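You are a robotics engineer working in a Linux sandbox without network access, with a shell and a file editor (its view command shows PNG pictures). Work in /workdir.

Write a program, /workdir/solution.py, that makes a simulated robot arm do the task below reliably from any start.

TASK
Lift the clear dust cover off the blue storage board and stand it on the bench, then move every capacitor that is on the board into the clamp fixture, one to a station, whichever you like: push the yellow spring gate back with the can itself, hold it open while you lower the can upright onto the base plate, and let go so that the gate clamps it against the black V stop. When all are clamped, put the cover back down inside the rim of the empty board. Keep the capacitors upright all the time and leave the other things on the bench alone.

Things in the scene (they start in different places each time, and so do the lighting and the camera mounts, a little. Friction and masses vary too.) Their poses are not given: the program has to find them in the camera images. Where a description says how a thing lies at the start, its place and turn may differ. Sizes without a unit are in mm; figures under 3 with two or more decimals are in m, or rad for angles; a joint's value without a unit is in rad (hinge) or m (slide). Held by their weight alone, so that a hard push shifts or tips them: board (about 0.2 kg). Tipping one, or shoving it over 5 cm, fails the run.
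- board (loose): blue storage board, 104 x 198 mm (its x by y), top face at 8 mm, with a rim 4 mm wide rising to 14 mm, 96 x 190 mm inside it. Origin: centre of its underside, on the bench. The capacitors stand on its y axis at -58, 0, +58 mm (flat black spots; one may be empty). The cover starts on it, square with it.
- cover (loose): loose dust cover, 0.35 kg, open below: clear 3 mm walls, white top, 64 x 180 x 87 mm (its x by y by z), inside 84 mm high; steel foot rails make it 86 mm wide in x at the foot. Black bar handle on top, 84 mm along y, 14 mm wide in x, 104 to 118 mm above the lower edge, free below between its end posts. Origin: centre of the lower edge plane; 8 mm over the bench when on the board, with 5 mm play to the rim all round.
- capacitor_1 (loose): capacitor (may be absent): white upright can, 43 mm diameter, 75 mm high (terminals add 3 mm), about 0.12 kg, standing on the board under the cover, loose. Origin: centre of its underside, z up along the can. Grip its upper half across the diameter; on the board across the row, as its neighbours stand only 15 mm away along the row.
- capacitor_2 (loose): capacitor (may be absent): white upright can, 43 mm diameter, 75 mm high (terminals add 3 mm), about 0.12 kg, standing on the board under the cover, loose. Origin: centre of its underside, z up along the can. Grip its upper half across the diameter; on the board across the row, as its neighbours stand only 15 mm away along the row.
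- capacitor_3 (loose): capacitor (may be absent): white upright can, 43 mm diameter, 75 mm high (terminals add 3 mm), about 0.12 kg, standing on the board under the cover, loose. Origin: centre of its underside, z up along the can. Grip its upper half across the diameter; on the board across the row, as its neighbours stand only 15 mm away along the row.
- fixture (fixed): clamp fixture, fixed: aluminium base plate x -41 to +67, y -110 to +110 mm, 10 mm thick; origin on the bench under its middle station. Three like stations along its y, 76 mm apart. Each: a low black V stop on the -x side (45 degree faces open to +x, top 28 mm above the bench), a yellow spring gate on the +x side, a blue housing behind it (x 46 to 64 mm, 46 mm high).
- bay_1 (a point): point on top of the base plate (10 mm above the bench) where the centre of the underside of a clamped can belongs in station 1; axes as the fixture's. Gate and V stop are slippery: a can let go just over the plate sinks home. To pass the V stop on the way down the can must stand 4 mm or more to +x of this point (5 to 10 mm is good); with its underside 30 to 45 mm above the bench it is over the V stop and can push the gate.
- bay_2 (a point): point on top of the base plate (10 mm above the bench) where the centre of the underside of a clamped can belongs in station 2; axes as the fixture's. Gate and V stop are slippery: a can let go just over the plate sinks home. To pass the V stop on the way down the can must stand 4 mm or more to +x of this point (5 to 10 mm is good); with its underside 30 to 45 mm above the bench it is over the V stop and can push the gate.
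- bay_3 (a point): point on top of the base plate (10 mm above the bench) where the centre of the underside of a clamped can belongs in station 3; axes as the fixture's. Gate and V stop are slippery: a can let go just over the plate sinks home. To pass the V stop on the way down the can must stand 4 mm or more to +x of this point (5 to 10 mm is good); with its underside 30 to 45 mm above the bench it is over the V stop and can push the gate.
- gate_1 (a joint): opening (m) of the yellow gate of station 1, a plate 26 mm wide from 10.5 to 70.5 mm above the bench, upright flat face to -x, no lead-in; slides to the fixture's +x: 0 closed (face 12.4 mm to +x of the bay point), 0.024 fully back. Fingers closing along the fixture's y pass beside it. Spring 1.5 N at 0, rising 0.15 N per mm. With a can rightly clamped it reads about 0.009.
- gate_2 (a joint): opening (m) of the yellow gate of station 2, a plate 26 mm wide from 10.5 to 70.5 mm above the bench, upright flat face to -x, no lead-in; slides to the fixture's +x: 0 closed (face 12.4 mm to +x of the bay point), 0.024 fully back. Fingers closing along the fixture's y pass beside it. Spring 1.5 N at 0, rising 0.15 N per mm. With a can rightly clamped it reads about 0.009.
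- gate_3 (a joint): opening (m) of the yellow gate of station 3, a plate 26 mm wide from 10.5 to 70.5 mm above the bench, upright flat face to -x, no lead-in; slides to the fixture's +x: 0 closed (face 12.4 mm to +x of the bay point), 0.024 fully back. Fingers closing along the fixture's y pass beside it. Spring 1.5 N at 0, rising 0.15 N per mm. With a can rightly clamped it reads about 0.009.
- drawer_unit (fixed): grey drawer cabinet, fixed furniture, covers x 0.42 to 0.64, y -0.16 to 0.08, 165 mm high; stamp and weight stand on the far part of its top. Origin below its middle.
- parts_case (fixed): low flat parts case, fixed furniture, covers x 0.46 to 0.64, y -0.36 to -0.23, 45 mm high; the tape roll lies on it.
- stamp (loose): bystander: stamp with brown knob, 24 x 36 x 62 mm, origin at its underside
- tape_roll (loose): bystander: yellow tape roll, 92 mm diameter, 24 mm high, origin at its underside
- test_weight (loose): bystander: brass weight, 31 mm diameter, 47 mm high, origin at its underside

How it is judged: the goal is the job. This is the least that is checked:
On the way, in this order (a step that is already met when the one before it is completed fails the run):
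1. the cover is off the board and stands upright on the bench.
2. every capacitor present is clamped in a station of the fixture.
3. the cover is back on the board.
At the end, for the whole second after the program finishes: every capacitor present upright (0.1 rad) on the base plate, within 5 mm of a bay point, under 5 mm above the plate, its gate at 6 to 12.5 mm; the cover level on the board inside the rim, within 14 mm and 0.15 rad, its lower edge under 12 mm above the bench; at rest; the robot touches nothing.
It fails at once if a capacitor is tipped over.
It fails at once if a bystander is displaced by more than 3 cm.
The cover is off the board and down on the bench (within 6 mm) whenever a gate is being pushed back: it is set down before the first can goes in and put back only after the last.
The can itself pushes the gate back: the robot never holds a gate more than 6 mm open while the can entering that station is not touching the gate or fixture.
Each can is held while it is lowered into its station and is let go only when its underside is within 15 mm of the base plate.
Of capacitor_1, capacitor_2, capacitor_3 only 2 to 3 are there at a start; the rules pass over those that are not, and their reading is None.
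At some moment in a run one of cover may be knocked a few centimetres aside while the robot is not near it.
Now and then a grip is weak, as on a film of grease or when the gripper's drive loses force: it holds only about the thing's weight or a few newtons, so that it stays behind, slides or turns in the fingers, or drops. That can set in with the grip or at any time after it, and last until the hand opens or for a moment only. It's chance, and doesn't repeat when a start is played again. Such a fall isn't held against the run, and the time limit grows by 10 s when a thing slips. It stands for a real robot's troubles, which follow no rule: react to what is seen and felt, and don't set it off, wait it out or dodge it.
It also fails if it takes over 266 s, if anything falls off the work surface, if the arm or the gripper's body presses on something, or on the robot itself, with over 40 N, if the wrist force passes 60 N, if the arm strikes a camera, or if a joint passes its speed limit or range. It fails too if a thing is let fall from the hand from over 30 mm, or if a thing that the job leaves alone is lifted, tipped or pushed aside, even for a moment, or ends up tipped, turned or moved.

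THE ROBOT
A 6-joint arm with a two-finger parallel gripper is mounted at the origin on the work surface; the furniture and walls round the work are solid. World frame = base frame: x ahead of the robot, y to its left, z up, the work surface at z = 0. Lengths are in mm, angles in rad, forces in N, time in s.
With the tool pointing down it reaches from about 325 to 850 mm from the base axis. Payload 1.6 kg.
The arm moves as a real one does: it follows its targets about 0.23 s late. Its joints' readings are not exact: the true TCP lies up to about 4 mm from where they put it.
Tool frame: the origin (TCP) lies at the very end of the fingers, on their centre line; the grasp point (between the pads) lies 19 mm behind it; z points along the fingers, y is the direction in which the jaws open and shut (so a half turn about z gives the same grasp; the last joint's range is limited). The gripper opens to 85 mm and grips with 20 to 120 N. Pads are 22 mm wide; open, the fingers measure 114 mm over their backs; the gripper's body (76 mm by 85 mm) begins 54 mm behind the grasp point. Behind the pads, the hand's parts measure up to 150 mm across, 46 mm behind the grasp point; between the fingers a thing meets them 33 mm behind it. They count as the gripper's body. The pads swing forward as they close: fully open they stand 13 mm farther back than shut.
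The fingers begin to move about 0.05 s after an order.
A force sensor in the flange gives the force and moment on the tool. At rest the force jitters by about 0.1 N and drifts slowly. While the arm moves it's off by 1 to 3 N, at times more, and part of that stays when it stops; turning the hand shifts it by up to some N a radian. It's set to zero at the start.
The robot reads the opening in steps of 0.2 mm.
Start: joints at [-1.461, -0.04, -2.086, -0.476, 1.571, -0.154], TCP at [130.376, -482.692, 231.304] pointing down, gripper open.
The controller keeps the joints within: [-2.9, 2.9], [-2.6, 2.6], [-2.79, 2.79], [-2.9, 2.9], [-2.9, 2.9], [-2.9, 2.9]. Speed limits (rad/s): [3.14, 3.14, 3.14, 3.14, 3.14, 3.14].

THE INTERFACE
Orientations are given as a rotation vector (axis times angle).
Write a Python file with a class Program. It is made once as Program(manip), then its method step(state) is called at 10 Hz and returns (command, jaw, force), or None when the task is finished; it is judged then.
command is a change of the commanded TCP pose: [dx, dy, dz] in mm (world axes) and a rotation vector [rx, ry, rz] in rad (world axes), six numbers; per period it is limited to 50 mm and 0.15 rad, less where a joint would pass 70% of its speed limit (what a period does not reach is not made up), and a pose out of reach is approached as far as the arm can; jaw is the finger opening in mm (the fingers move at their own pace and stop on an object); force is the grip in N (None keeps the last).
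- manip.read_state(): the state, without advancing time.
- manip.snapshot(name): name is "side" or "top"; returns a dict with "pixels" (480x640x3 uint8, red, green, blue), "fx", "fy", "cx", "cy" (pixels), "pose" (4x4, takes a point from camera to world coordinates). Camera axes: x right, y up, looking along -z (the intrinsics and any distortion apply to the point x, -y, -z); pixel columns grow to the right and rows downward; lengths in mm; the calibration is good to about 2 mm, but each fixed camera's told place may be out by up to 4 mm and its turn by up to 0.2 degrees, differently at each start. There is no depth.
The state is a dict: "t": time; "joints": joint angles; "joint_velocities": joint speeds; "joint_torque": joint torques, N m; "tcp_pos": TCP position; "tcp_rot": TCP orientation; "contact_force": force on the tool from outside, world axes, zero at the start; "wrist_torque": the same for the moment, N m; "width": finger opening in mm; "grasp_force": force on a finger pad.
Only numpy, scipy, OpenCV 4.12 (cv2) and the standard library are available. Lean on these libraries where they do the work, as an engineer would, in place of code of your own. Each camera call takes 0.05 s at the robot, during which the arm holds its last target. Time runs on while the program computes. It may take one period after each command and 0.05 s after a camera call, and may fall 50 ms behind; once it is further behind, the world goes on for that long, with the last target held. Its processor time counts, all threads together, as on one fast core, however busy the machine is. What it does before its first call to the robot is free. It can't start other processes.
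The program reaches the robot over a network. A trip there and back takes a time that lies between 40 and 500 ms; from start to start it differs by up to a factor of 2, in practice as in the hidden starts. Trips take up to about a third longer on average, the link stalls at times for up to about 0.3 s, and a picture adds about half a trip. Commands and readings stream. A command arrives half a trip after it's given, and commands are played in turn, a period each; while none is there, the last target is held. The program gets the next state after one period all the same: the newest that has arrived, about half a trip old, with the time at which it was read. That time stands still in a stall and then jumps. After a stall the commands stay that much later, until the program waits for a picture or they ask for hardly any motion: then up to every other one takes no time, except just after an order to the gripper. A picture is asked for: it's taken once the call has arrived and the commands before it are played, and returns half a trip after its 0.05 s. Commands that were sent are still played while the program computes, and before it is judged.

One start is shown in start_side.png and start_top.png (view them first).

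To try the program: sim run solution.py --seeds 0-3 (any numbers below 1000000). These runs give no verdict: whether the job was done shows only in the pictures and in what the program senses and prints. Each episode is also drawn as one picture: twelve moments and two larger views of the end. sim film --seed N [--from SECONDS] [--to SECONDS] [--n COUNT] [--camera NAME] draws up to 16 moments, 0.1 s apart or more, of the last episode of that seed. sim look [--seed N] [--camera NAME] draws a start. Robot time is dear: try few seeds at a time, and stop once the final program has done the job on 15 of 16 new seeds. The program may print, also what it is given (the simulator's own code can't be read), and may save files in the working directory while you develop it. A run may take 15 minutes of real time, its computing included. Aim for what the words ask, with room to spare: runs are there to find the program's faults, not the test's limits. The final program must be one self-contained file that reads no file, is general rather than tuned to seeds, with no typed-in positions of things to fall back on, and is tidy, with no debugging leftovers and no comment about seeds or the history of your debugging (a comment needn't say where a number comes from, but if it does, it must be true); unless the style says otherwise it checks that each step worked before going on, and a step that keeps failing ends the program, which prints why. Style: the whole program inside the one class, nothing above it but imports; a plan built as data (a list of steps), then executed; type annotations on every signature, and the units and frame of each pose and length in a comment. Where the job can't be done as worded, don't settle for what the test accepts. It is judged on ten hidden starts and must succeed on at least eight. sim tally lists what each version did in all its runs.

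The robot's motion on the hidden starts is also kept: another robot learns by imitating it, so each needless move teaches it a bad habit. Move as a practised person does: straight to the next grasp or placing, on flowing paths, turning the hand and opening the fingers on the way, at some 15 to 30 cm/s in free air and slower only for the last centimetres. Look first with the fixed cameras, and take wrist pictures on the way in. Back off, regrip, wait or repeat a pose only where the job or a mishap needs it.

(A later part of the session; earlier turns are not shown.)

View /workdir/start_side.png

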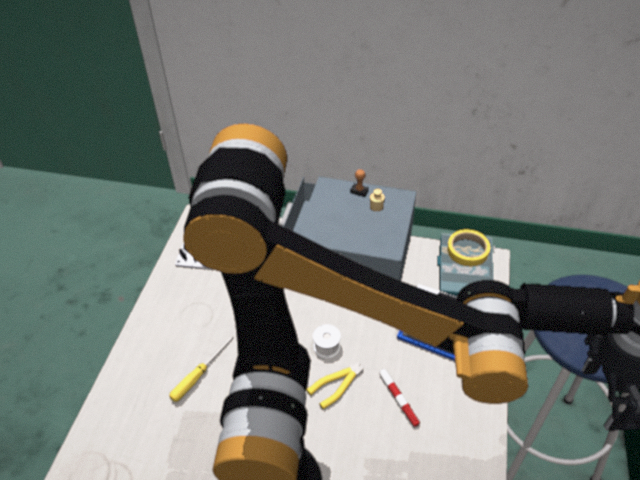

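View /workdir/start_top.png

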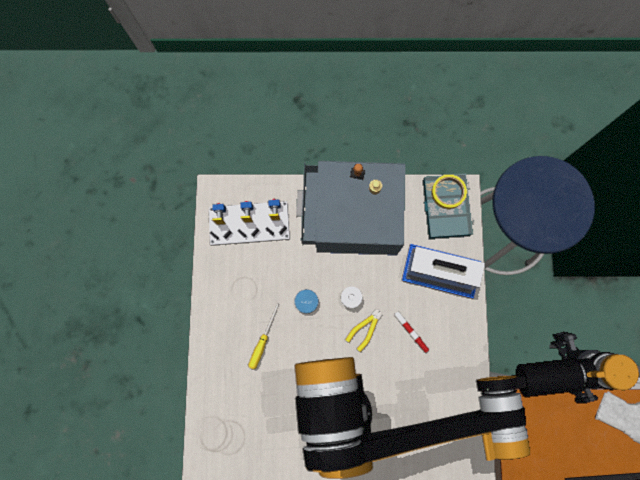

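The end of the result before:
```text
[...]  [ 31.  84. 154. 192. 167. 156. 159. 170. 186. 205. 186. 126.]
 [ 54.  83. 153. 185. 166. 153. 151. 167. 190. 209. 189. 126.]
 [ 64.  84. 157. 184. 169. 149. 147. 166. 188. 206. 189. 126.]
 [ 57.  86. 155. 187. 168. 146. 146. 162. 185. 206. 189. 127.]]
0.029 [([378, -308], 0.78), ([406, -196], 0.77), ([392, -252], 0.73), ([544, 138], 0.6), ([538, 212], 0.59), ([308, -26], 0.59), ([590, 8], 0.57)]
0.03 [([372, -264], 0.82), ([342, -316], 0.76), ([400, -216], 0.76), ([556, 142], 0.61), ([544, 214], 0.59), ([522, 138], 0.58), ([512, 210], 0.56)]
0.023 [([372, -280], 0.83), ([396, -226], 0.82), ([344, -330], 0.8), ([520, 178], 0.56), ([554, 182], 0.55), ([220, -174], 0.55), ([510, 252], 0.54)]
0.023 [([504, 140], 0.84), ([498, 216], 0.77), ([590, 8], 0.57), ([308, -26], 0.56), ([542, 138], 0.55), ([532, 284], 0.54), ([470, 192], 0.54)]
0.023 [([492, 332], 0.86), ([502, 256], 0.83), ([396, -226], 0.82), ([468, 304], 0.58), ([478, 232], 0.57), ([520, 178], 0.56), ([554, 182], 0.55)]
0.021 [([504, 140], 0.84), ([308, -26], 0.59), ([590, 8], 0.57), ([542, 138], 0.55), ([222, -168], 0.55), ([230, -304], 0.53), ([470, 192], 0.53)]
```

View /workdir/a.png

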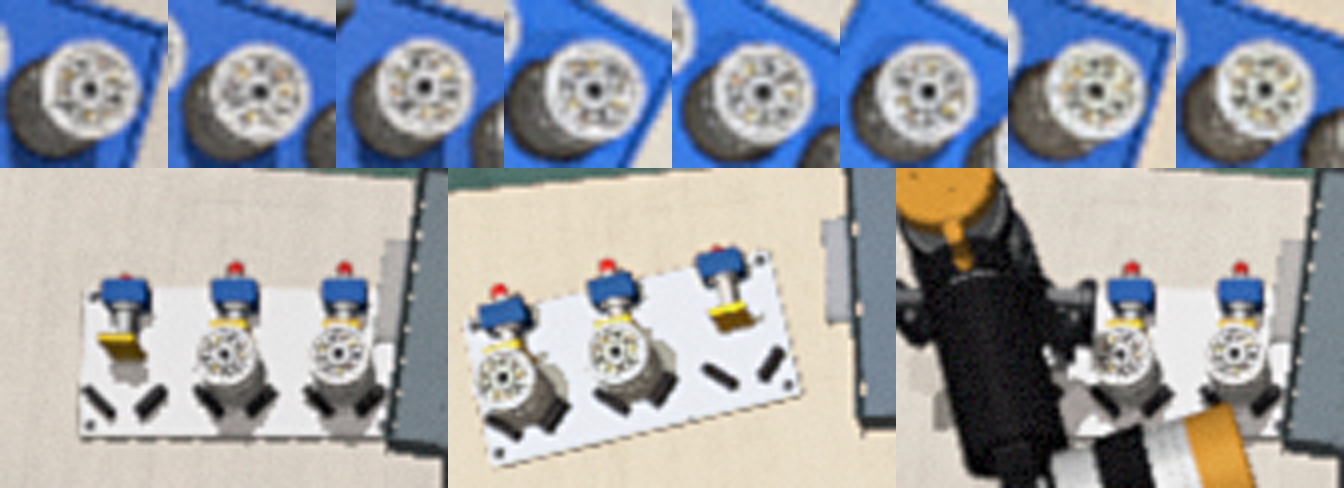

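```bash
cd /workdir; cat > solution.py <<'E'
import itertools
from typing import Any, Callable, Generator, NamedTuple, Optional, Sequence

import cv2
import numpy as np
from scipy.spatial.transform import Rotation


class Program:
    """Uncover the board, clamp its capacitors (cans) in the fixture, and cover the board again.

    Lengths are in mm, angles in rad, forces in N; the frame is the robot's base frame
    ("world") unless a comment says otherwise. Two kinds of pose are used:
      thing pose [x, y, z, yaw]: a thing's origin, in the world as the top camera sees it;
      hand pose [x, y, z, heading, lean]: the grasp point, in the world as the arm reads it.
        The jaws close across the heading and the hand's body leans towards the heading.
    """

    Action = Generator[None, None, Any]  # yields once per control period
    Shape = list[tuple[np.ndarray, int]]  # convex parts: corners (mm, thing frame) and colour

    class Mishap(Exception):
        """A step did not work."""

    class Step(NamedTuple):
        name: str
        action: Callable
        recovery: Callable  # run after a mishap, before the plan is made anew
        args: tuple = ()

    class Leg(NamedTuple):
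        pose: np.ndarray  # hand pose at the end of the leg
        speed: float  # mm/s
        blend: float = 0.0  # mm before and after that pose over which the corner is rounded

    PERIOD = 0.1  # s
    ATTEMPTS = 4  # per step
    WHITE, BLACK, BLUE, YELLOW = range(4)  # colour planes of a picture
    UP = np.array([0.0, 0.0, 1.0, 0.0, 0.0])  # raises a hand pose by 1 mm

    # Hand and arm (mm; "behind" is along the tool's -z).
    GRASP_BEHIND_TCP = 19.0
    CAP_BEHIND_TCP, CAP_RADIUS = 270.0, 29.7  # the round orange cap on top of the wrist
    HAND_HALF_WIDTH = 70.0  # along the jaws, holding a can
    INNER_REACH = 325.0  # from the base axis
    GRIP = 22.0  # N
    LEAN = 0.17  # rad: keeps the hand's body off the cabinet

    # Motion (mm/s, mm/s^2; a turn of one radian counts as TURN_LENGTH mm of path).
    FAST, NEAR, SLOW, FEEL = 270.0, 130.0, 50.0, 24.0
    ACCELERATION, TURN_LENGTH = 700.0, 200.0
    TRAVEL_HEIGHT = 153.0  # mm, world z of the grasp point: the empty hand clears the handle
    CARRY_HEIGHT = 56.0  # mm, world z of a carried thing's underside: clears the small tools

    # The cabinet (mm, world). Its open drawer and the drawer's handle stand out on the +y side.
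    CABINET_FRONT, CABINET_Y = 420.0, (-160.0, 110.0)

    # Things (mm, in each thing's own frame).
    BOARD_SIZE, BOARD_TOP, SPOTS = (104.0, 198.0), 8.0, (-58.0, 0.0, 58.0)
    COVER_FOOT, HANDLE_HEIGHT, HANDLE_WIDTH = (86.0, 180.0), 111.0, 14.0
    CAN_HEIGHT, CAN_WIDTH = 75.0, 43.0
    PLATE_TOP, V_STOP_TOP, STATIONS = 10.0, 28.0, (-76.0, 0.0, 76.0)

    def __init__(self, manip: Any) -> None:
        self._manip = manip
        self._state: dict = {}
        self._forces: list[np.ndarray] = []  # the last second's contact forces, N, world
        self._picture: dict = {}  # the latest picture
        self._hand = np.zeros(5)  # commanded hand pose
        self._jaw = 85.0  # commanded opening, mm
        self._held: Optional[float] = None  # width of the thing in the hand, mm
        self._hang = 0.0  # mm from the grasp point down to the held thing's underside
        self._offsets: dict[str, np.ndarray] = {}  # per work place: arm minus camera, mm, world
        self._fixture = self._board = self._cover = np.zeros(4)  # thing poses
        self._cans: list[np.ndarray] = []  # thing poses of the cans still to move, in turn
        self._can_count = 0  # 0 until the cover has been lifted
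        self._clamped: set[float] = set()  # filled stations, by their y (mm, fixture frame)
        self._bare_bench = np.zeros(0, bool)  # grid cells where nothing lies
        self._build_shapes()
        self._script = self._run()

    def step(self, state: dict) -> Optional[tuple[np.ndarray, float, float]]:
        """Advance the job by one period and send the resulting change of the TCP pose."""
        if not self._state:
            axes = Rotation.from_rotvec(state["tcp_rot"]).as_matrix()
            grasp = state["tcp_pos"] - self.GRASP_BEHIND_TCP * axes[:, 2]
            self._hand = np.r_[grasp, np.arctan2(axes[1, 0], axes[0, 0]), 0.0]
        self._state = state
        self._forces = self._forces[-9:] + [state["contact_force"]]
        position, attitude = self._tcp(self._hand)
        try:
            next(self._script)
        except StopIteration:
            return None
        new_position, new_attitude = self._tcp(self._hand)
        turn = (new_attitude * attitude.inv()).as_rotvec()
        return np.r_[new_position - position, turn], self._jaw, self.GRIP

    # ---------------------------------------------------------------- plan

    def _plan(self) -> list[Step]:
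        """The steps that remain, as far as they are known from what has been seen."""
        cover, cans = self._recover_cover, self._recover_cans
        reach_cover = self.Step("reach the cover", self._reach_cover, cover)
        grasp_cover = self.Step("grasp the cover", self._grasp_cover, cover)
        if not self._can_count:
            steps = [self.Step("count the cans", self._count_cans, cans)]
            if self._over_board(self._cover, self.COVER_FOOT):
                steps[:0] = [reach_cover, grasp_cover,
                             self.Step("park the cover", self._park_cover, cover)]
            return steps
        check = self.Step("see the cans clamped", self._check_clamped, cans)
        free = sorted(set(self.STATIONS) - self._clamped, key=lambda y: -self._bay(y)[1])
        steps = []
        for can, station in zip(self._cans, free):
            steps += [self.Step("reach a can", self._reach_can, cans, (can, station)), check,
                      self.Step("grasp a can", self._close_on, cans, (can, self.CAN_WIDTH)),
                      self.Step("clamp a can", self._clamp_can, cans, (station,))]
        return steps + [reach_cover, check, grasp_cover,
                        self.Step("cover the board", self._replace_cover, cover)]

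    def _run(self) -> Action:
        """Execute the plan; after a mishap, recover and plan again."""
        failures: dict[str, int] = {}
        steps = [self.Step("survey the bench", self._survey, self._survey)]
        while True:
            step = steps.pop(0)
            try:
                yield from step.action(*step.args)
            except self.Mishap as mishap:
                print(f"{self._state['t']:.1f} s: could not {step.name}: {mishap}.")
                failures[step.name] = failures.get(step.name, 0) + 1
                if failures[step.name] >= self.ATTEMPTS:
                    print(f"Stopped: failed {self.ATTEMPTS} times to {step.name}.")
                    return
                steps = [self.Step("recover", step.recovery, step.recovery)]
                continue
            if step.action == self._replace_cover:
                print(f"Done: {len(self._clamped)} capacitors clamped and the cover is back.")
                return
            steps = steps or self._plan()

    # ---------------------------------------------------------------- steps

    def _survey(self) -> Action:
        """Find the fixture, the covered board and the bare parts of the bench."""
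        self._look()
        self._fixture = self._find_fixture()
        self._cover = self._find_cover(self.BOARD_TOP)
        self._board = self._cover * [1, 1, 0, 1]
        self._bare_bench = self._find_bare_bench()
        yield

    def _reach_cover(self) -> Action:
        """Bring the hand over the handle and look from there."""
        above = self._handle_pose(self._cover) + 42 * self.UP
        yield from self._move(self._route(above, self.TRAVEL_HEIGHT), jaw=50.0)
        yield from self._calibrate(self._place_of(self._cover))
        if not self._can_count:
            self._bare_bench |= self._find_bare_bench()

    def _grasp_cover(self) -> Action:
        """Grip the handle where the latest picture shows it."""
        self._cover = self._track_cover(self._cover)
        grasp = self._handle_pose(self._cover)
        shortfall = self.INNER_REACH - np.hypot(*grasp[:2])
        if shortfall > 0:  # knocked towards the base: the closing fingers draw it back
            grasp[:2] *= 1 + shortfall / np.hypot(*grasp[:2])
            self._jaw = min(85.0, 50.0 + 2 * shortfall)
        yield from self._move([self.Leg(grasp + 38 * self.UP, self.NEAR, 6.0),
                               self.Leg(grasp, self.NEAR)])
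        yield from self._close_on(self._cover, self.HANDLE_WIDTH)

    def _park_cover(self) -> Action:
        """Lift the cover straight up until clear of the cans and stand it on bare bench."""
        spot = self._choose_parking()
        down = self._handle_pose(spot, self._hang)
        height = self._hang + self.BOARD_TOP + self.CAN_HEIGHT + 33
        yield from self._lower([
            self.Leg(self._hand + 8 * self.UP, self.SLOW),
            self.Leg(np.r_[self._hand[:2], height, self._hand[3:]], self.FAST, 24.0),
            self.Leg(np.r_[down[:2], height, down[3:]], self.FAST, 55.0),
            self.Leg(down + 20 * self.UP, self.FAST),
            self.Leg(down - 0.5 * self.UP, self.FEEL)])
        yield from self._let_go(50.0)
        self._look()
        self._cover = self._track_cover(spot)

    def _count_cans(self) -> Action:
        """Find the uncovered board and its cans in the latest picture."""
        self._board = self._track_board()
        cans = self._find_cans()
        if not 2 <= len(cans) <= len(self.SPOTS):
            raise self.Mishap(f"{len(cans)} cans are to be seen")
        self._cans, self._can_count = cans, len(cans)
        yield from ()

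    def _reach_can(self, can: np.ndarray, station: float) -> Action:
        """Bring the open fingers round the can (a thing pose), closing along its x."""
        height, lean, _ = self._can_grip(station)
        grasp = np.r_[can[:3] + self._offset(can) + [0, 0, height], can[3] - np.pi / 2, lean]
        legs = self._route(grasp + 35 * self.UP, self.TRAVEL_HEIGHT)
        yield from self._move(legs + [self.Leg(grasp, self.NEAR)], jaw=66.0)
        if self._clamped:
            self._look()
        else:
            yield

    def _check_clamped(self) -> Action:
        """In the latest picture, every filled station must hold its can home."""
        if not all(self._is_clamped(station) for station in self._clamped):
            raise self.Mishap("one is not home")
        yield from ()

    def _clamp_can(self, station: float) -> Action:
        """Carry the held can low to the station, push the gate back with it, lower it, let go."""
        _, lean, heading = self._can_grip(station)
        tight = self._is_tight(station)
        aside = 12.0 if tight else 0.0  # mm along the fixture's y, to pass the drawer's handle
        gap = 6.0 if tight else 1.5  # mm over the plate; when tight, a finger is above the gate

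        def at(x: float, y: float, z: float) -> np.ndarray:
            """Hand pose for the can x, y mm from the bay (fixture axes), z mm over the bench."""
            point = self._to_world(np.array([x, station + y, z + self._hang]), self._fixture)
            return np.r_[point + self._offset(self._fixture), heading, lean]

        legs = self._route(at(-60, aside, self.CARRY_HEIGHT), self._hang + self.CARRY_HEIGHT, 30.0)
        legs += [self.Leg(at(-19, aside, self.CARRY_HEIGHT), self.NEAR, 12.0),
                 self.Leg(at(-19, aside / 2, 41), self.SLOW, 6.0)]
        if "fixture" not in self._offsets:
            yield from self._lower(legs)
            yield from self._calibrate("fixture")
            legs = []
        for push in (10.0, 12.0, 13.0):
            stop = yield from self._lower(legs + [
                self.Leg(at(-11, 0, 40), self.SLOW, 4.0),
                self.Leg(at(push, 0, 39), self.SLOW, 4.0),
                self.Leg(at(push, 0, 23), 1.3 * self.FEEL, 3.0),
                self.Leg(at(6, 0, self.PLATE_TOP + gap), 1.3 * self.FEEL)][bool(push > 10):])
            print("clamp", stop and stop - self._hang, self._hang)
            if stop is None or stop - self._hang < self.V_STOP_TOP - 3.5:
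                break
            # It stands on the V stop, perhaps because it has slid down in the fingers.
            self._hang = max(self._hang, stop - self.V_STOP_TOP)
            legs = [self.Leg(self._hand + 10 * self.UP, self.SLOW, 3.0)]
        else:
            raise self.Mishap("it does not pass the V stop")
        yield from self._let_go(58.0)
        self._cans = self._cans[1:]
        self._clamped.add(station)
        if not self._cans:  # the cover is in plain view now, and may have been knocked aside
            self._look()
            self._cover = self._find_cover(0.0, self._cover)

    def _replace_cover(self) -> Action:
        """Carry the held cover to the board, line it up by eye, and lower it inside the rim."""
        seat = self._board + [0, 0, self.BOARD_TOP, 0]
        down = self._handle_pose(seat, self._hang)
        yield from self._move(self._route(down + 28 * self.UP, self._hang + 45))
        yield from self._settle()
        self._look()
        miss = self._track_cover(seat + [0, 0, 28, 0]) - seat
        for _ in range(self.ATTEMPTS):
            print("miss", miss)
            down = down - [miss[0], miss[1], 0, miss[3], 0]
            stop = yield from self._lower([
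                self.Leg(np.r_[down[:2], self._hand[2] - 8, down[3:]], self.SLOW, 3.0),
                self.Leg(down - 0.5 * self.UP, self.FEEL)])
            if stop is None or stop - down[2] < 3:
                break
            # It stopped high: on the rim, unless it has slid down in the fingers.
            self._look()
            miss = self._track_cover(seat + [0, 0, 3, 0]) - seat
            if np.hypot(*miss[:2]) + 90 * abs(miss[3]) < 4:
                break
            yield from self._move([self.Leg(self._hand + 18 * self.UP, self.NEAR)])
        else:
            raise self.Mishap("it keeps landing on the rim")
        yield from self._let_go(50.0)
        yield from self._move([self.Leg(self._hand + 60 * self.UP, self.FAST)])
        self._look()
        self._cover = self._track_cover(seat)
        if np.linalg.norm((self._cover - seat)[:2]) > 7:
            raise self.Mishap("it is not inside the rim")

    def _close_on(self, thing: np.ndarray, width: float) -> Action:
        """Close the fingers and check that they stop on the thing (a pose) of this width (mm)."""
        self._jaw = 0.0
        yield from self._wait(lambda: abs(self._state["width"] - width) < 4
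                              and self._state["grasp_force"] > 2 or self._state["width"] < width - 7)
        if abs(self._state["width"] - width) >= 4:
            raise self.Mishap(f"the fingers closed to {self._state['width']:.0f} mm")
        self._held, self._hang = width, self._read_height() - thing[2]

    def _let_go(self, opening: float) -> Action:
        """Open the fingers to this width (mm) and see that they have left the thing."""
        width, self._held, self._jaw = self._held or 0.0, None, opening
        yield from self._wait(lambda: self._state["width"] > width + 5)

    def _recover_cover(self) -> Action:
        """Move out of the camera's way and find where the cover is now."""
        yield from self._stand_clear(np.array([self._lane_x(), 60.0, 190.0, -np.pi / 2, 0.0]))
        self._cover = self._find_cover(self._cover[2])
        height = self.BOARD_TOP if self._over_board(self._cover, (1.0, 1.0)) else 0.0
        self._cover = self._track_cover(np.r_[self._cover[:2], height, self._cover[3]])
        if self._can_count and not self._over_board(self._cover, self.COVER_FOOT):
            self._board = self._track_board()

    def _recover_cans(self) -> Action:
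        """Move over the parked cover, out of the camera's way, and find every can again."""
        view = self._handle_pose(self._cover) + 70 * self.UP
        view[:2] *= max(1.0, self.INNER_REACH / np.hypot(*view[:2]))
        yield from self._stand_clear(view)
        self._board = self._track_board()
        self._clamped = {station for station in self.STATIONS if self._is_clamped(station)}
        self._cans = [can for can in self._find_cans()
                      if all(np.linalg.norm((can - self._bay(y))[:2]) > 20 for y in self._clamped)]
        missing = self._can_count - len(self._cans) - len(self._clamped)
        if missing > 0:
            raise self.Mishap(f"{missing} of the cans cannot be seen standing upright")

    def _stand_clear(self, view: np.ndarray) -> Action:
        """Put down whatever is held, go to a hand pose and look."""
        if self._held:
            yield from self._lower([self.Leg(np.r_[self._hand[:2], self._hang, self._hand[3:]],
                                             self.FEEL)])
        if self._jaw == 0:
            yield from self._let_go(60.0)
        yield from self._move(self._route(view, view[2]))
        yield from self._settle()
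        self._look()

    # ---------------------------------------------------------------- geometry

    def _over_board(self, thing: np.ndarray, size: tuple[float, float]) -> bool:
        """Whether a rectangle (sides in mm) at a thing pose overlaps the board."""
        a, b = (((float(pose[0]), float(pose[1])), sides, float(np.degrees(pose[3])))
                for pose, sides in ((thing, size), (self._board, self.BOARD_SIZE)))
        return cv2.rotatedRectangleIntersection(a, b)[0] != cv2.INTERSECT_NONE

    def _bay(self, station: float) -> np.ndarray:
        """Thing pose of a can clamped in the station (its y, mm, fixture frame)."""
        point = self._to_world(np.array([0, station, self.PLATE_TOP]), self._fixture)
        return np.r_[point, self._fixture[3]]

    def _is_tight(self, station: float) -> bool:
        """Whether a hand closing along the fixture's y would meet the drawer at this station."""
        return bool(self._bay(station)[1] - self.HAND_HALF_WIDTH < self.CABINET_Y[1] + 5)

    def _can_grip(self, station: float) -> tuple[float, float, float]:
        """Grasp point over the can's underside (mm), lean and heading (rad) for a station.

        Beside the drawer the hand turns its narrow side to it and takes the can by its top,
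        so that the finger on the gate's side stays above the gate.
        """
        if self._is_tight(station):
            return self.CAN_HEIGHT, -self.LEAN, -np.pi / 2
        return self.CAN_HEIGHT - 18, self.LEAN, self._fixture[3]

    def _handle_pose(self, cover: np.ndarray, height: float = HANDLE_HEIGHT) -> np.ndarray:
        """Hand pose `height` mm over the cover's origin, with the least turn the wrist allows."""
        point = cover[:3] + self._offset(cover) + [0, 0, height]
        bearing = np.arctan2(point[1], point[0])
        easiest = np.clip(self._hand[3], bearing - 1.3, bearing + 0.8)
        return np.r_[point, easiest + self._half_turn(cover[3] - np.pi / 2 - easiest), 0.0]

    def _place_of(self, thing: np.ndarray) -> str:
        """The work place that a thing pose belongs to."""
        if thing[1] > 0:
            return "fixture"
        return "board" if self._over_board(thing, (1.0, 1.0)) else "bench"

    def _offset(self, thing: np.ndarray) -> np.ndarray:
        """Arm minus camera coordinates (mm, world) near a thing pose, as well as it is known."""
        return self._offsets.get(self._place_of(thing), self._offsets.get("board", np.zeros(3)))

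    def _lane_x(self) -> float:
        """World x (mm) of the lane along which the hand passes in front of the cabinet."""
        return self.CABINET_FRONT - self.HAND_HALF_WIDTH - 5

    def _tcp(self, hand: np.ndarray) -> tuple[np.ndarray, Rotation]:
        """TCP position (mm, world) and attitude for a hand pose."""
        attitude = Rotation.from_euler("ZYX", [hand[3], hand[4], np.pi])
        return hand[:3] + attitude.apply([0, 0, self.GRASP_BEHIND_TCP]), attitude

    def _read_height(self) -> float:
        """World z (mm) of the grasp point by the arm's latest reading."""
        return float(self._hand[2] + self._state["tcp_pos"][2] - self._tcp(self._hand)[0][2])

    @staticmethod
    def _to_world(points: np.ndarray, thing: np.ndarray) -> np.ndarray:
        """Points (mm) from the frame of a thing pose to the world."""
        cos, sin = np.cos(thing[3]), np.sin(thing[3])
        return points @ np.array([[cos, sin, 0], [-sin, cos, 0], [0, 0, 1]]) + thing[:3]

    @staticmethod
    def _half_turn(angle: float) -> float:
        """The angle (rad) within a quarter turn of zero that is the same but for half turns."""
        return (angle + np.pi / 2) % np.pi - np.pi / 2

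    # ---------------------------------------------------------------- motion

    def _route(self, goal: np.ndarray, height: float, blend: float = 0.0) -> list[Leg]:
        """Legs up to a height (mm), across by the lane if the cabinet is between, and down."""
        up, over = self._hand.copy(), goal.copy()
        up[2], over[2] = max(up[2], height), max(over[2], height)
        legs = [self.Leg(up, self.FAST, 22.0)]
        right, left = self.CABINET_Y
        if max(up[1], over[1]) > right - 10 and min(up[1], over[1]) < left + 10:
            for end in (up, over):
                y = np.clip(end[1], right - 40, left + 80)
                legs.append(self.Leg(np.r_[self._lane_x(), y, end[2:]], self.FAST, 55.0))
        if over[2] > goal[2]:
            legs.append(self.Leg(over, self.FAST, 45.0))
        return legs + [self.Leg(goal, self.FAST, blend)]

    def _length(self, change: np.ndarray) -> np.ndarray:
        """Path length (mm) of changes of the hand pose: the shift or the turn, if that is more."""
        return np.maximum(np.linalg.norm(change[..., :3], axis=-1),
                          np.linalg.norm(change[..., 3:], axis=-1) * self.TURN_LENGTH)

    def _round_corners(self, legs: Sequence[Leg]) -> tuple[np.ndarray, np.ndarray]:
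        """Hand poses about 1 mm apart along the legs, and the speed (mm/s) allowed at each."""
        corners, kept = [self._hand], []
        for leg in legs:
            if self._length(leg.pose - corners[-1]) > 0.2:
                corners.append(leg.pose)
                kept.append(leg)
        spans = np.r_[self._length(np.diff(corners, axis=0)), 0.0]
        path, speeds = [self._hand[None]], [np.zeros(1)]
        for i, leg in enumerate(kept):
            start = path[-1][-1]
            blend = min(leg.blend, self._length(leg.pose - start), 0.6 * spans[i + 1])
            enter = leg.pose + (corners[i] - leg.pose) * blend / spans[i]
            if self._length(enter - start) > 1e-3:
                path.append(np.linspace(start, enter, int(self._length(enter - start)) + 3)[1:])
                speeds.append(np.full(len(path[-1]), leg.speed))
            if blend > 0:
                leave = leg.pose + (corners[i + 2] - leg.pose) * blend / spans[i + 1]
                u = np.linspace(0, 1, int(2 * blend) + 4)[1:, None]
                path.append((1 - u) ** 2 * enter + 2 * u * (1 - u) * leg.pose + u ** 2 * leave)
                speeds.append(np.full(len(u), min(leg.speed, kept[i + 1].speed)))
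        return np.vstack(path), np.concatenate(speeds)

    def _trajectory(self, legs: Sequence[Leg]) -> np.ndarray:
        """Hand poses, one per period, through the legs within the acceleration limit."""
        poses, speed = self._round_corners(legs)
        if len(poses) < 3:
            return poses[-1:]
        steps = np.maximum(self._length(np.diff(poses, axis=0)), 1e-6)
        direction = np.diff(poses[:, :3], axis=0) / steps[:, None]
        curvature = np.linalg.norm(np.diff(direction, axis=0), axis=1) / steps[1:]
        speed[1:-1] = np.minimum(speed[1:-1], np.sqrt(self.ACCELERATION / (curvature + 1e-9)))
        speed[-1] = 0.0
        ramp = 2 * self.ACCELERATION * np.r_[0, np.cumsum(steps)]
        speeding_up = np.minimum.accumulate(speed ** 2 - ramp) + ramp
        slowing_down = np.minimum.accumulate((speed ** 2 + ramp)[::-1])[::-1] - ramp
        speed = np.sqrt(np.minimum(speeding_up, slowing_down).clip(1.0))
        times = np.r_[0, np.cumsum(2 * steps / (speed[1:] + speed[:-1]))]
        ticks = np.linspace(0, times[-1], int(np.ceil(times[-1] / self.PERIOD)) + 1)[1:]
        return np.column_stack([np.interp(ticks, times, column) for column in poses.T])

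    def _move(self, legs: Sequence[Leg], jaw: Optional[float] = None) -> Action:
        """Follow the legs, setting the opening `jaw` (mm) once the hand is clear of the things."""
        for pose in self._trajectory(legs):
            self._check_hand()
            self._hand = pose
            if jaw is not None and pose[2] > self.TRAVEL_HEIGHT - 10:
                self._jaw = jaw
            yield

    def _lower(self, legs: Sequence[Leg]) -> Action:
        """Follow legs that end in a descent and come to rest, early if the held thing lands.

        Returns the grasp point's height (mm, world) where it landed, or None if it did not.
        """
        poses, top = self._trajectory(legs), self._hand[2]
        for i in range(len(poses) + 12):
            support = self._forces[-1][2] - min(force[2] for force in self._forces)
            if self._hand[2] < top - 2 and support > 8:
                height = self._read_height()
                self._hand = np.r_[self._hand[:2], height, self._hand[3:]]
                for _ in range(4):
                    yield
                return height
            self._check_hand()
            if i >= len(poses) and self._has_arrived():
                break
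            self._hand = poses[min(i, len(poses) - 1)]
            top = max(top, self._hand[2])
            yield
        return None

    def _has_arrived(self) -> bool:
        """Whether the arm has caught up with its target and all but stopped."""
        lag = np.linalg.norm(self._tcp(self._hand)[0] - self._state["tcp_pos"])
        return bool(lag < 4 and np.abs(self._state["joint_velocities"]).max() < 0.05)

    def _settle(self) -> Action:
        """Wait for the arm to arrive."""
        yield from self._wait(self._has_arrived)

    def _wait(self, done: Callable[[], bool]) -> Action:
        """Hold still until `done` is true, for 1.5 s at the most."""
        for _ in range(round(1.5 / self.PERIOD)):
            self._check_hand()
            if done():
                return
            yield

    def _check_hand(self) -> None:
        """Raise a mishap if the held thing has left the fingers."""
        if self._held and self._state["width"] < self._held - 7:
            self._held = None
            raise self.Mishap("it slipped out of the fingers")

    # ---------------------------------------------------------------- vision

    def _build_shapes(self) -> None:
        """Outline models of the things (mm, each in its own frame)."""
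        def box(x: tuple, y: tuple, z: tuple) -> np.ndarray:
            return np.array(list(itertools.product(x, y, z)), float)

        angles = np.linspace(0, 2 * np.pi, 32, endpoint=False)
        self._circle = np.column_stack([np.cos(angles), np.sin(angles), np.zeros(32)])
        top = [0, 0, self.CAN_HEIGHT]
        self._can_shape = [(self._circle * self.CAN_WIDTH / 2 + top, self.WHITE),
                           (self._circle[::4] * 3.5 + top, self.BLACK)]
        self._board_shape = [(box((-52, 52), (-99, 99), (0, 14)), self.BLUE)]
        self._cover_shape = [(box((-32, 32), (-90, 90), (87,)), self.WHITE),
                             (box((-7, 7), (-42, 42), (104, 118)), self.BLACK)]
        self._fixture_shape = []
        stop = box((-27.5, -21.5), (-12, 12), (self.PLATE_TOP, self.V_STOP_TOP))
        for y in self.STATIONS:
            self._fixture_shape += [
                (box((46, 64), (y - 15, y + 15), (46,)), self.BLUE),
                (box((12.4, 16.4), (y - 13, y + 13), (10.5, 70.5)), self.YELLOW),
                (self._to_world(stop, np.array([0, y, 0, -np.pi / 4])), self.BLACK),
                (self._to_world(stop, np.array([0, y, 0, np.pi / 4])), self.BLACK)]

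    def _look(self) -> None:
        """Take a picture from the top camera and stack its colour planes one under the other."""
        self._picture = dict(self._manip.snapshot("top"))
        red, green, blue = cv2.split(self._picture["pixels"].astype(np.float32))
        self._picture["planes"] = np.vstack([np.minimum(np.minimum(red, green), blue),
                                             -np.maximum(np.maximum(red, green), blue),
                                             blue - red, red - blue])

    def _project(self, points: np.ndarray) -> np.ndarray:
        """World points (mm) to pixels (column, row) of the latest picture."""
        camera = self._picture
        local = (points - camera["pose"][:3, 3]) @ camera["pose"][:3, :3]
        pixels = local[..., :2] / local[..., 2:] * [-camera["fx"], camera["fy"]]
        return (pixels + [camera["cx"], camera["cy"]]).astype(np.float32)

    def _colours(self, points: np.ndarray) -> np.ndarray:
        """Red, green and blue of the latest picture at a 2-D array of world points (mm)."""
        pixels = self._project(points)
        return cv2.remap(self._picture["pixels"], pixels, None, cv2.INTER_LINEAR).astype(np.float32)

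    @staticmethod
    def _grid(z: float, pitch: float = 4.0) -> np.ndarray:
        """World points (mm), `pitch` apart, that span the bench at height z."""
        x, y = np.meshgrid(np.arange(-100, 680, pitch), np.arange(-480, 440, pitch), indexing="ij")
        return np.dstack([x, y, np.full_like(x, z)])

    @staticmethod
    def _footprint(half_x: float, half_y: float, yaw: float) -> np.ndarray:
        """Grid cells, about the middle one, under a rectangle (half sides in mm) turned by yaw."""
        x, y = np.meshgrid(*[np.arange(-100.0, 101.0, 4.0)] * 2, indexing="ij")
        return ((np.abs(x * np.cos(yaw) + y * np.sin(yaw)) < half_x)
                & (np.abs(y * np.cos(yaw) - x * np.sin(yaw)) < half_y))

    def _outline(self, shape: Shape, pose: np.ndarray) -> tuple[np.ndarray, ...]:
        """Points on the parts' outlines (mm, thing frame), their inward normals and colours."""
        points, normals, colours = [], [], []
        for corners, colour in shape:
            pixels = self._project(self._to_world(corners, pose))
            hull = cv2.convexHull(pixels, returnPoints=False)[:, 0]
            for a, b in zip(hull, np.roll(hull, -1)):
                du, dv = pixels[b] - pixels[a]
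                size = np.hypot(du, dv)
                count = max(1, round(size / 1.5))
                points += [corners[a] + (corners[b] - corners[a]) * (i + 0.5) / count
                           for i in range(count)]
                normals += [(-dv / size, du / size)] * count
                colours += [colour] * count
        return np.array(points), np.array(normals), np.array(colours)

    def _fit(self, shape: Shape, guess: np.ndarray, reach: float,
             swing: float) -> tuple[np.ndarray, float]:
        """Best thing pose within `reach` mm and `swing` rad of a guess, from coarse to fine.

        Also returns the share of the outline along which the picture shows an edge.
        """
        pose, share = np.array(guess, float), 0.0
        planes, rows = self._picture["planes"], len(self._picture["pixels"])
        for step in (3.0, 1.0, 0.3):  # mm, and hundredths of a rad
            points, normals, colours = self._outline(shape, pose)
            count, turns = round(reach / step), round(100 * swing / step)
            line = np.arange(-count, count + 1) * step
            shifts = np.array(list(itertools.product(line, line, [0.0])))
            centre = self._to_world(points, pose).mean(axis=0)
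            slides = (self._project(centre + shifts) - self._project(centre))[:, None]
            best = -np.inf
            for turned in pose + np.outer(np.arange(-turns, turns + 1), [0, 0, 0, step / 100]):
                pixels = self._project(self._to_world(points, turned))
                pixels[:, 1] += rows * colours
                inside, outside = (cv2.remap(planes, slides + side, None, cv2.INTER_LINEAR)
                                   for side in (pixels + 0.8 * normals, pixels - 0.8 * normals))
                contrast = inside - outside
                scores = (contrast / np.sqrt(np.abs(contrast) + 20)).sum(axis=1)
                i = scores.argmax()
                if scores[i] > best:
                    best, pose = scores[i], turned + np.r_[shifts[i], 0]
                    share = float(np.mean(contrast[i] > 12))
            reach, swing = step, min(swing, step / 100)
        return pose, share

    def _calibrate(self, place: str) -> Action:
        """Look, and compare where the wrist's cap is seen with where the arm's readings put it."""
        yield from self._settle()
        self._look()
        state = self._manip.read_state()
        rim = self._circle * self.CAP_RADIUS - [0, 0, self.CAP_BEHIND_TCP]
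        rim = Rotation.from_rotvec(state["tcp_rot"]).apply(rim) + state["tcp_pos"]
        shift, share = self._fit([(rim, self.YELLOW)], np.zeros(4), 12.0, 0.0)
        print("cap", place, shift.round(2), round(share, 2))
        if share > 0.7:
            self._offsets[place] = -shift[:3]

    def _find_fixture(self) -> np.ndarray:
        """Thing pose of the fixture, starting from its three blue housings in a row."""
        red, green, blue = cv2.split(self._colours(self._grid(46.0)))
        mask = (blue - red > 0.35 * blue) & (blue > 55) & (blue > 1.2 * green)
        count, labels, stats, _ = cv2.connectedComponentsWithStats(mask.astype(np.uint8))
        grid = self._grid(0.0)
        blobs = sorted((grid[labels == i].mean(axis=0) for i in range(1, count)
                        if 15 < stats[i, cv2.CC_STAT_AREA] < 90), key=lambda blob: blob[1])
        for a, b, c in itertools.combinations(blobs, 3):
            if abs(np.linalg.norm(c - a) - 152) < 10 and np.linalg.norm((a + c) / 2 - b) < 7:
                yaw = np.arctan2(a[0] - c[0], c[1] - a[1])
                origin = self._to_world(np.array([-54.0, 0, 0]), np.r_[(a + b + c) / 3, yaw])
                pose, share = self._fit(self._fixture_shape, np.r_[origin, yaw], 6.0, 0.06)
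                if share > 0.6:
                    return pose
        raise self.Mishap("the fixture is not to be seen")

    def _find_cover(self, z: float, likely: Optional[np.ndarray] = None) -> np.ndarray:
        """Thing pose of the cover standing at height z (mm), trying a likely pose first."""
        if likely is not None:
            pose, share = self._fit(self._cover_shape, likely, 6.0, 0.03)
            print("likely", (pose - likely).round(2), round(share, 2))
            if share > 0.7:
                return pose
        brightness = self._colours(self._grid(z + self.HANDLE_HEIGHT)).max(axis=2)
        grid, matches = self._grid(z), []
        for yaw in np.arange(-np.pi / 2, np.pi / 2, 0.15):  # a black bar on a white field
            bar = self._footprint(6, 40, yaw)
            field = self._footprint(22, 76, yaw) & ~self._footprint(12, 50, yaw)
            response = cv2.filter2D(brightness, -1, field / field.sum() - bar / bar.sum(),
                                    borderType=cv2.BORDER_CONSTANT)
            cell = np.unravel_index(response.argmax(), response.shape)
            matches.append((response[cell], np.r_[grid[cell], yaw]))
        for _, guess in sorted(matches, key=lambda match: -match[0])[:8]:
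            pose, share = self._fit(self._cover_shape, guess, 9.0, 0.12)
            if share > 0.6:
                print("found", pose.round(2), round(share, 2))
                return pose
        raise self.Mishap("the cover is not to be seen standing upright")

    def _track_cover(self, guess: np.ndarray) -> np.ndarray:
        """Thing pose of the cover near a guess; the arm may hide its middle."""
        pose, share = self._fit(self._cover_shape, guess, 9.0, 0.06)
        print("track", (pose - guess).round(3), round(share, 2))
        if share < 0.38:
            raise self.Mishap("the cover is not where it should be")
        return pose

    def _track_board(self) -> np.ndarray:
        """Thing pose of the uncovered board, near where it was."""
        pose, share = self._fit(self._board_shape, self._board, 15.0, 0.12)
        print("board", (pose - self._board).round(3), round(share, 2))
        if share < 0.5:
            raise self.Mishap("the board is not to be seen")
        return pose

    def _find_cans(self) -> list[np.ndarray]:
        """Thing poses of the upright cans, in the order that leaves each a free way out."""
        guesses = [self._to_world(np.array([0, y, self.BOARD_TOP]), self._board) for y in self.SPOTS]
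        if self._can_count:
            guesses += self._spot_can_tops()
        cans: list[np.ndarray] = []
        for guess in guesses:
            pose, share = self._fit(self._can_shape, self._standing_pose(guess), 9.0, 0.0)
            print("can", pose.round(1), round(share, 2))
            if share > 0.55 and all(np.linalg.norm((pose - can)[:2]) > 30 for can in cans):
                cans.append(pose)
        return sorted(cans, key=lambda can: -can[1])

    def _spot_can_tops(self) -> list[np.ndarray]:
        """World points (mm) where the rings of a can's top seem to show."""
        grid = self._grid(self.CAN_HEIGHT + 5, 2.0)
        radius = np.hypot(*np.meshgrid(*[np.arange(-20, 21, 2.0)] * 2))
        rings = np.interp(radius, [0, 2, 4, 6, 11, 18, 21], [50, 85, 155, 185, 150, 205, 160])
        match = cv2.matchTemplate(self._colours(grid).min(axis=2), rings.astype(np.float32),
                                  cv2.TM_CCOEFF_NORMED, mask=(radius < 20).astype(np.float32))
        match = np.nan_to_num(match, posinf=0, neginf=0)
        peaks = (match == cv2.dilate(match, np.ones((15, 15)))) & (match > 0.64) & (match < 1)
        return list(grid[10:-10, 10:-10][peaks])

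    def _standing_pose(self, point: np.ndarray) -> np.ndarray:
        """Thing pose of a can at a world point (mm): on what is there, its x a free way to grip."""
        if self._over_board(np.r_[point, 0], (1.0, 1.0)):
            return np.r_[point[:2], self.BOARD_TOP, self._board[3]]
        x, y, _ = self._to_world(point - self._fixture[:3], np.r_[0, 0, 0, -self._fixture[3]])
        if -52 < x < 67 and abs(y) < 115:
            station = min(self.STATIONS, key=lambda station: abs(station - y))
            yaw = self._can_grip(station)[2] + np.pi / 2
            return np.r_[point[:2], self.V_STOP_TOP if x < -2 else self.PLATE_TOP, yaw]
        return np.r_[point[:2], 0.0, np.pi / 4]

    def _is_clamped(self, station: float) -> bool:
        """Whether a can's top shows over the bay point and the gate's red knob stands out."""
        bay = self._bay(station)
        pose, share = self._fit(self._can_shape, bay, 6.0, 0.0)
        red, green, _ = self._colours(self._to_world(np.array([[[76.0, 0, 21]]]), bay))[0, 0]
        print("bay", station, (pose - bay)[:2].round(1), round(share, 2), red, green)
        return bool(share > 0.45 and np.linalg.norm(pose - bay) < 4.5 and red > 1.5 * green)

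    def _find_bare_bench(self) -> np.ndarray:
        """Grid cells that have the bench's hue, in light or in shadow."""
        colours = np.log(cv2.blur(self._colours(self._grid(0.0)), (2, 2)) + 1)
        light = colours.mean(axis=2)
        hue = colours - light[..., None]
        bright = light > np.percentile(light, 60)
        alike = np.linalg.norm(hue - np.median(hue[bright], axis=0), axis=2) < 0.085
        lit = light > np.median(light[bright]) - 1.0
        return cv2.medianBlur((alike & lit).astype(np.uint8), 3) > 0

    def _choose_parking(self) -> np.ndarray:
        """Thing pose for the cover on bare bench: in reach, with room round it, near the board."""
        room = 4.0 * cv2.distanceTransform(self._bare_bench.astype(np.uint8), cv2.DIST_L2, 5)
        grid = self._grid(0.0)
        allowed = ((np.hypot(grid[..., 0], grid[..., 1]) > self.INNER_REACH + 12)
                   & (grid[..., 1] < self.CABINET_Y[0] - 100))  # out of the cans' way
        distance = np.linalg.norm(grid - self._board[:3], axis=2)
        best, spot = -np.inf, None
        for turn in np.arange(-np.pi / 2, np.pi / 2, np.pi / 18):
            yaw = self._board[3] + turn
            foot = self._footprint(*np.divide(self.COVER_FOOT, 2), yaw)
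            clearance = cv2.erode(room.clip(0, 30).astype(np.uint8), foot.astype(np.uint8))
            merit = clearance - 0.1 * distance - abs(turn)
            merit[~allowed | (clearance < 10)] = -np.inf
            cell = np.unravel_index(merit.argmax(), merit.shape)
            if merit[cell] > best:
                best, spot = merit[cell], np.r_[grid[cell], yaw]
                cl = clearance[cell]
        if spot is None:
            raise self.Mishap("there is no room for it on the bench")
        print("park", spot.round(2), cl)
        return spot
E
sed -i "s/p=super()._look()/super()._look(); p=s._picture/; /^        return p$/d" mk.sh; sh mk.sh; sim run dev.py --seeds 4,1,6,7 | grep -v drawn
```

```text
seed 4: ran (47.97 s)
  peaks (forces smoothed over 0.04 s; joint_speed as a share of its limit): {'wrist_N': 13.5, 'joint_speed': 0.67}
  printed:
    key 207484
    found [ 371.   -262.7     8.     -0.54] 0.99
    cap board [-3.7  2.   0.   0. ] 0.95
    track [ 0.3   -0.4    0.     0.003] 0.59
    park [ 160.   -304.      0.     -1.59] 30
    track [ 0.3    0.7    0.    -0.004] 0.55
    board [ 0.7 -2.3  0.   0. ] 1.0
    can [ 342.7 -314.6    8.    -0.5] 1.0
    can [ 371.4 -263.7    8.    -0.5] 1.0
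    can [ 399.  -214.7    8.    -0.5] 1.0
    cap fixture [-4.3  1.   0.   0. ] 0.95
    clamp None 59.83541761331776
    bay 76.0 [0.  0.3] 0.8 224.0 45.0
    clamp None 59.72386904090499
    bay 0.0 [0.  0.7] 0.68 226.0 52.0
    bay 76.0 [0.  0.3] 0.8 224.0 48.0
    clamp None 77.64479753018765
    likely [0.3 0.3 0.  0. ] 0.88
    cap bench [-3.3  2.   0.   0. ] 0.97
    bay 0.0 [0.  0.7] 0.68 221.0 50.0
    bay -76.0 [1.  0.7] 0.7 221.0 46.0
    bay 76.0 [0.  0.3] 0.8 220.0 45.0
    track [-0.3    0.6    0.    -0.009] 0.57
    track [-1.7    1.7    0.    -0.003] 0.61
    miss [-1.7e+00  1.7e+00  2.8e+01 -3.0e-03]
    track [1.    0.3   0.    0.003] 0.65
    Done: 3 capacitors clamped and the cover is back.
seed 1: ran (14.91 s)
  peaks (forces smoothed over 0.04 s; joint_speed as a share of its limit): {'wrist_N': 14.64, 'joint_speed': 0.37}
  printed:
    key 205704
    found [ 347.3  -264.7     8.     -0.45] 1.0
    cap board [-1.  5.  0.  0.] 0.97
    track [0. 0. 0. 0.] 0.56
    park [ 140.  -312.     0.    -1.5] 30
    track [-0.7    0.3    0.     0.003] 0.59
    board [ 0.3    0.3    0.    -0.013] 1.0
    can [ 320.2 -315.9    8.    -0.5] 1.0
    can [ 347.6 -262.7    8.    -0.5] 1.0
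    can [ 373.  -214.3    8.    -0.5] 1.0
    10.5 s: could not clamp a can: it slipped out of the fingers.
    board [0. 0. 0. 0.] 1.0
    bay -76.0 [ 6. -2.] 0.3 191.0 182.0
    bay 0.0 [ 6.7 -5. ] 0.28 191.0 179.0
    bay 76.0 [ 2.  -1.3] 0.4 189.0 179.0
    can [ 320.2 -315.9    8.    -0.5] 1.0
    can [ 347.6 -262.7    8.    -0.5] 1.0
    can [ 382.4 -208.6    8.    -0.5] 0.1
    can [290.  -18.3   0.    0.8] 0.38
    can [ 320.3 -316.     8.    -0.5] 1.0
    can [ 347.7 -262.7    8.    -0.5] 1.0
    12.6 s: could not recover: 1 of the cans cannot be seen standing upright.
    board [0. 0. 0. 0.] 1.0
    bay -76.0 [ 5.7 -2. ] 0.28 190.0 179.0
    bay 0.0 [ 6.7 -5. ] 0.25 192.0 181.0
    bay 76.0 [ 4.  -1.3] 0.4 194.0 182.0
    can [ 320.2 -315.9    8.    -0.5] 1.0
    can [ 347.6 -262.7    8.    -0.5] 1.0
    can [ 380.  -212.3    8.    -0.5] 0.1
    can [ 320.3 -316.     8.    -0.5] 1.0
    can [ 347.7 -262.7    8.    -0.5] 1.0
    12.9 s: could not recover: 1 of the cans cannot be seen standing upright.
    board [0. 0. 0. 0.] 1.0
    bay -76.0 [ 6. -2.] 0.3 190.0 180.0
    bay 0.0 [ 6.6 -5. ] 0.25 191.0 180.0
    bay 76.0 [ 2.  -1.7] 0.38 190.0 179.0
    can [ 320.2 -315.9    8.    -0.5] 1.0
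    can [ 347.6 -262.7    8.    -0.5] 1.0
    can [ 381.  -212.6    8.    -0.5] 0.12
    can [288.3 -21.3   0.    0.8] 0.4
    can [ 320.3 -316.     8.    -0.5] 1.0
    can [ 347.7 -262.7    8.    -0.5] 1.0
    13.2 s: could not recover: 1 of the cans cannot be seen standing upright.
    board [0. 0. 0. 0.] 1.0
    bay -76.0 [ 6. -2.] 0.3 191.0 180.0
    bay 0.0 [ 6.4 -5. ] 0.28 189.0 179.0
    bay 76.0 [ 4.  -1.3] 0.4 194.0 181.0
    can [ 320.2 -315.9    8.    -0.5] 1.0
    can [ 347.6 -262.7    8.    -0.5] 1.0
    can [ 381.  -212.3    8.    -0.5] 0.1
    can [289.3 -19.    0.    0.8] 0.38
    can [ 320.3 -315.7    8.    -0.5] 1.0
    can [ 347.7 -262.7    8.    -0.5] 1.0
    13.4 s: could not recover: 1 of the cans cannot be seen standing upright.
    Stopped: failed 4 times to recover.
seed 6: ran (15.67 s)
  peaks (forces smoothed over 0.04 s; joint_speed as a share of its limit): {'wrist_N': 15.2, 'joint_speed': 0.4}
  printed:
    key 189939
    found [ 368.7  -258.3     8.     -0.66] 0.96
    cap board [ 3.  -1.3  0.   0. ] 0.97
    track [-0.3   -0.3    0.     0.006] 0.65
    park [ 152.   -304.      0.     -1.53] 30
    track [ 0.    -1.     0.     0.003] 0.55
    board [ 0.3  -1.7   0.    0.01] 1.0
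    can [ 332.7 -306.3    8.    -0.6] 1.0
    can [ 368.7 -258.     8.    -0.6] 1.0
    can [ 407.4 -216.7    8.    -0.6] 0.12
    11.0 s: could not clamp a can: it slipped out of the fingers.
    board [0. 0. 0. 0.] 1.0
    bay -76.0 [9.3 7.7] 0.3 193.0 186.0
    bay 0.0 [9. 5.] 0.35 190.0 185.0
    bay 76.0 [8.4 3. ] 0.4 191.0 186.0
    can [ 332.7 -306.3    8.    -0.6] 1.0
    can [ 375.  -258.7    8.    -0.6] 0.1
    can [ 408.7 -214.7    8.    -0.6] 0.1
    can [ 332.7 -306.3    8.    -0.6] 1.0
    13.3 s: could not recover: 1 of the cans cannot be seen standing upright.
    board [0. 0. 0. 0.] 1.0
    bay -76.0 [9.6 8. ] 0.28 191.0 187.0
    bay 0.0 [9.  5.4] 0.35 191.0 185.0
    bay 76.0 [8. 3.] 0.35 191.0 186.0
    can [ 332.7 -306.3    8.    -0.6] 1.0
    can [ 370.7 -262.9    8.    -0.6] 0.07
    can [ 399.3 -220.7    8.    -0.6] 0.1
    can [ 332.7 -306.3    8.    -0.6] 1.0
    13.6 s: could not recover: 1 of the cans cannot be seen standing upright.
    board [0. 0. 0. 0.] 1.0
    bay -76.0 [9.3 7.7] 0.25 191.0 184.0
    bay 0.0 [9.  5.3] 0.35 191.0 186.0
    bay 76.0 [8.  2.3] 0.38 191.0 187.0
    can [ 332.7 -306.3    8.    -0.6] 1.0
    can [ 375.3 -259.     8.    -0.6] 0.1
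    can [ 412.6 -201.7    8.    -0.6] 0.1
    can [ 332.7 -306.3    8.    -0.6] 1.0
    13.9 s: could not recover: 1 of the cans cannot be seen standing upright.
    board [0. 0. 0. 0.] 1.0
    bay -76.0 [9.6 8. ] 0.23 193.0 186.0
    bay 0.0 [9.3 5.4] 0.35 190.0 185.0
    bay 76.0 [8. 3.] 0.35 192.0 188.0
    can [ 332.7 -306.3    8.    -0.6] 1.0
    can [ 375.3 -259.4    8.    -0.6] 0.1
    can [ 406.6 -217.1    8.    -0.6] 0.12
    can [ 332.7 -306.3    8.    -0.6] 1.0
    14.2 s: could not recover: 1 of the cans cannot be seen standing upright.
    Stopped: failed 4 times to recover.
seed 7: ran (39.83 s)
  peaks (forces smoothed over 0.04 s; joint_speed as a share of its limit): {'wrist_N': 13.64, 'joint_speed': 0.31}
  printed:
    key 207527
    found [ 3.726e+02 -2.557e+02  8.000e+00 -2.800e-01] 1.0
    cap board [2.3 0.7 0.  0. ] 0.97
    track [-0.3   -0.3    0.    -0.003] 0.63
    park [ 180.   -308.      0.     -1.68] 30
    track [0.7   0.3   0.    0.003] 0.57
    board [ 2.3   -0.3    0.     0.003] 0.99
    can [ 3.618e+02 -3.100e+02  8.000e+00 -3.000e-01] 0.2
    can [ 3.732e+02 -2.550e+02  8.000e+00 -3.000e-01] 1.0
    can [ 3.917e+02 -2.003e+02  8.000e+00 -3.000e-01] 1.0
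    cap fixture [0.  2.7 0.  0. ] 0.97
    clamp None 59.66891808447032
    bay 76.0 [-0.7  0.6] 0.93 190.0 37.0
    clamp None 59.444369171335524
    likely [-7.3   3.3   0.   -0.03] 0.03
    found [ 112.7  -286.3     0.      1.47] 1.0
    cap bench [3. 0. 0. 0.] 0.91
    bay 0.0 [-0.3  0.3] 0.75 189.0 40.0
    bay 76.0 [-0.7  0.4] 0.9 185.0 33.0
    track [ 0.     0.3    0.    -0.007] 0.62
    track [-2.3 -7.7  0.   0. ] 0.6
    miss [-2.3 -7.7 28.   0. ]
    track [ 0.     0.7    0.    -0.003] 0.62
    Done: 2 capacitors clamped and the cover is back.
4 run
```

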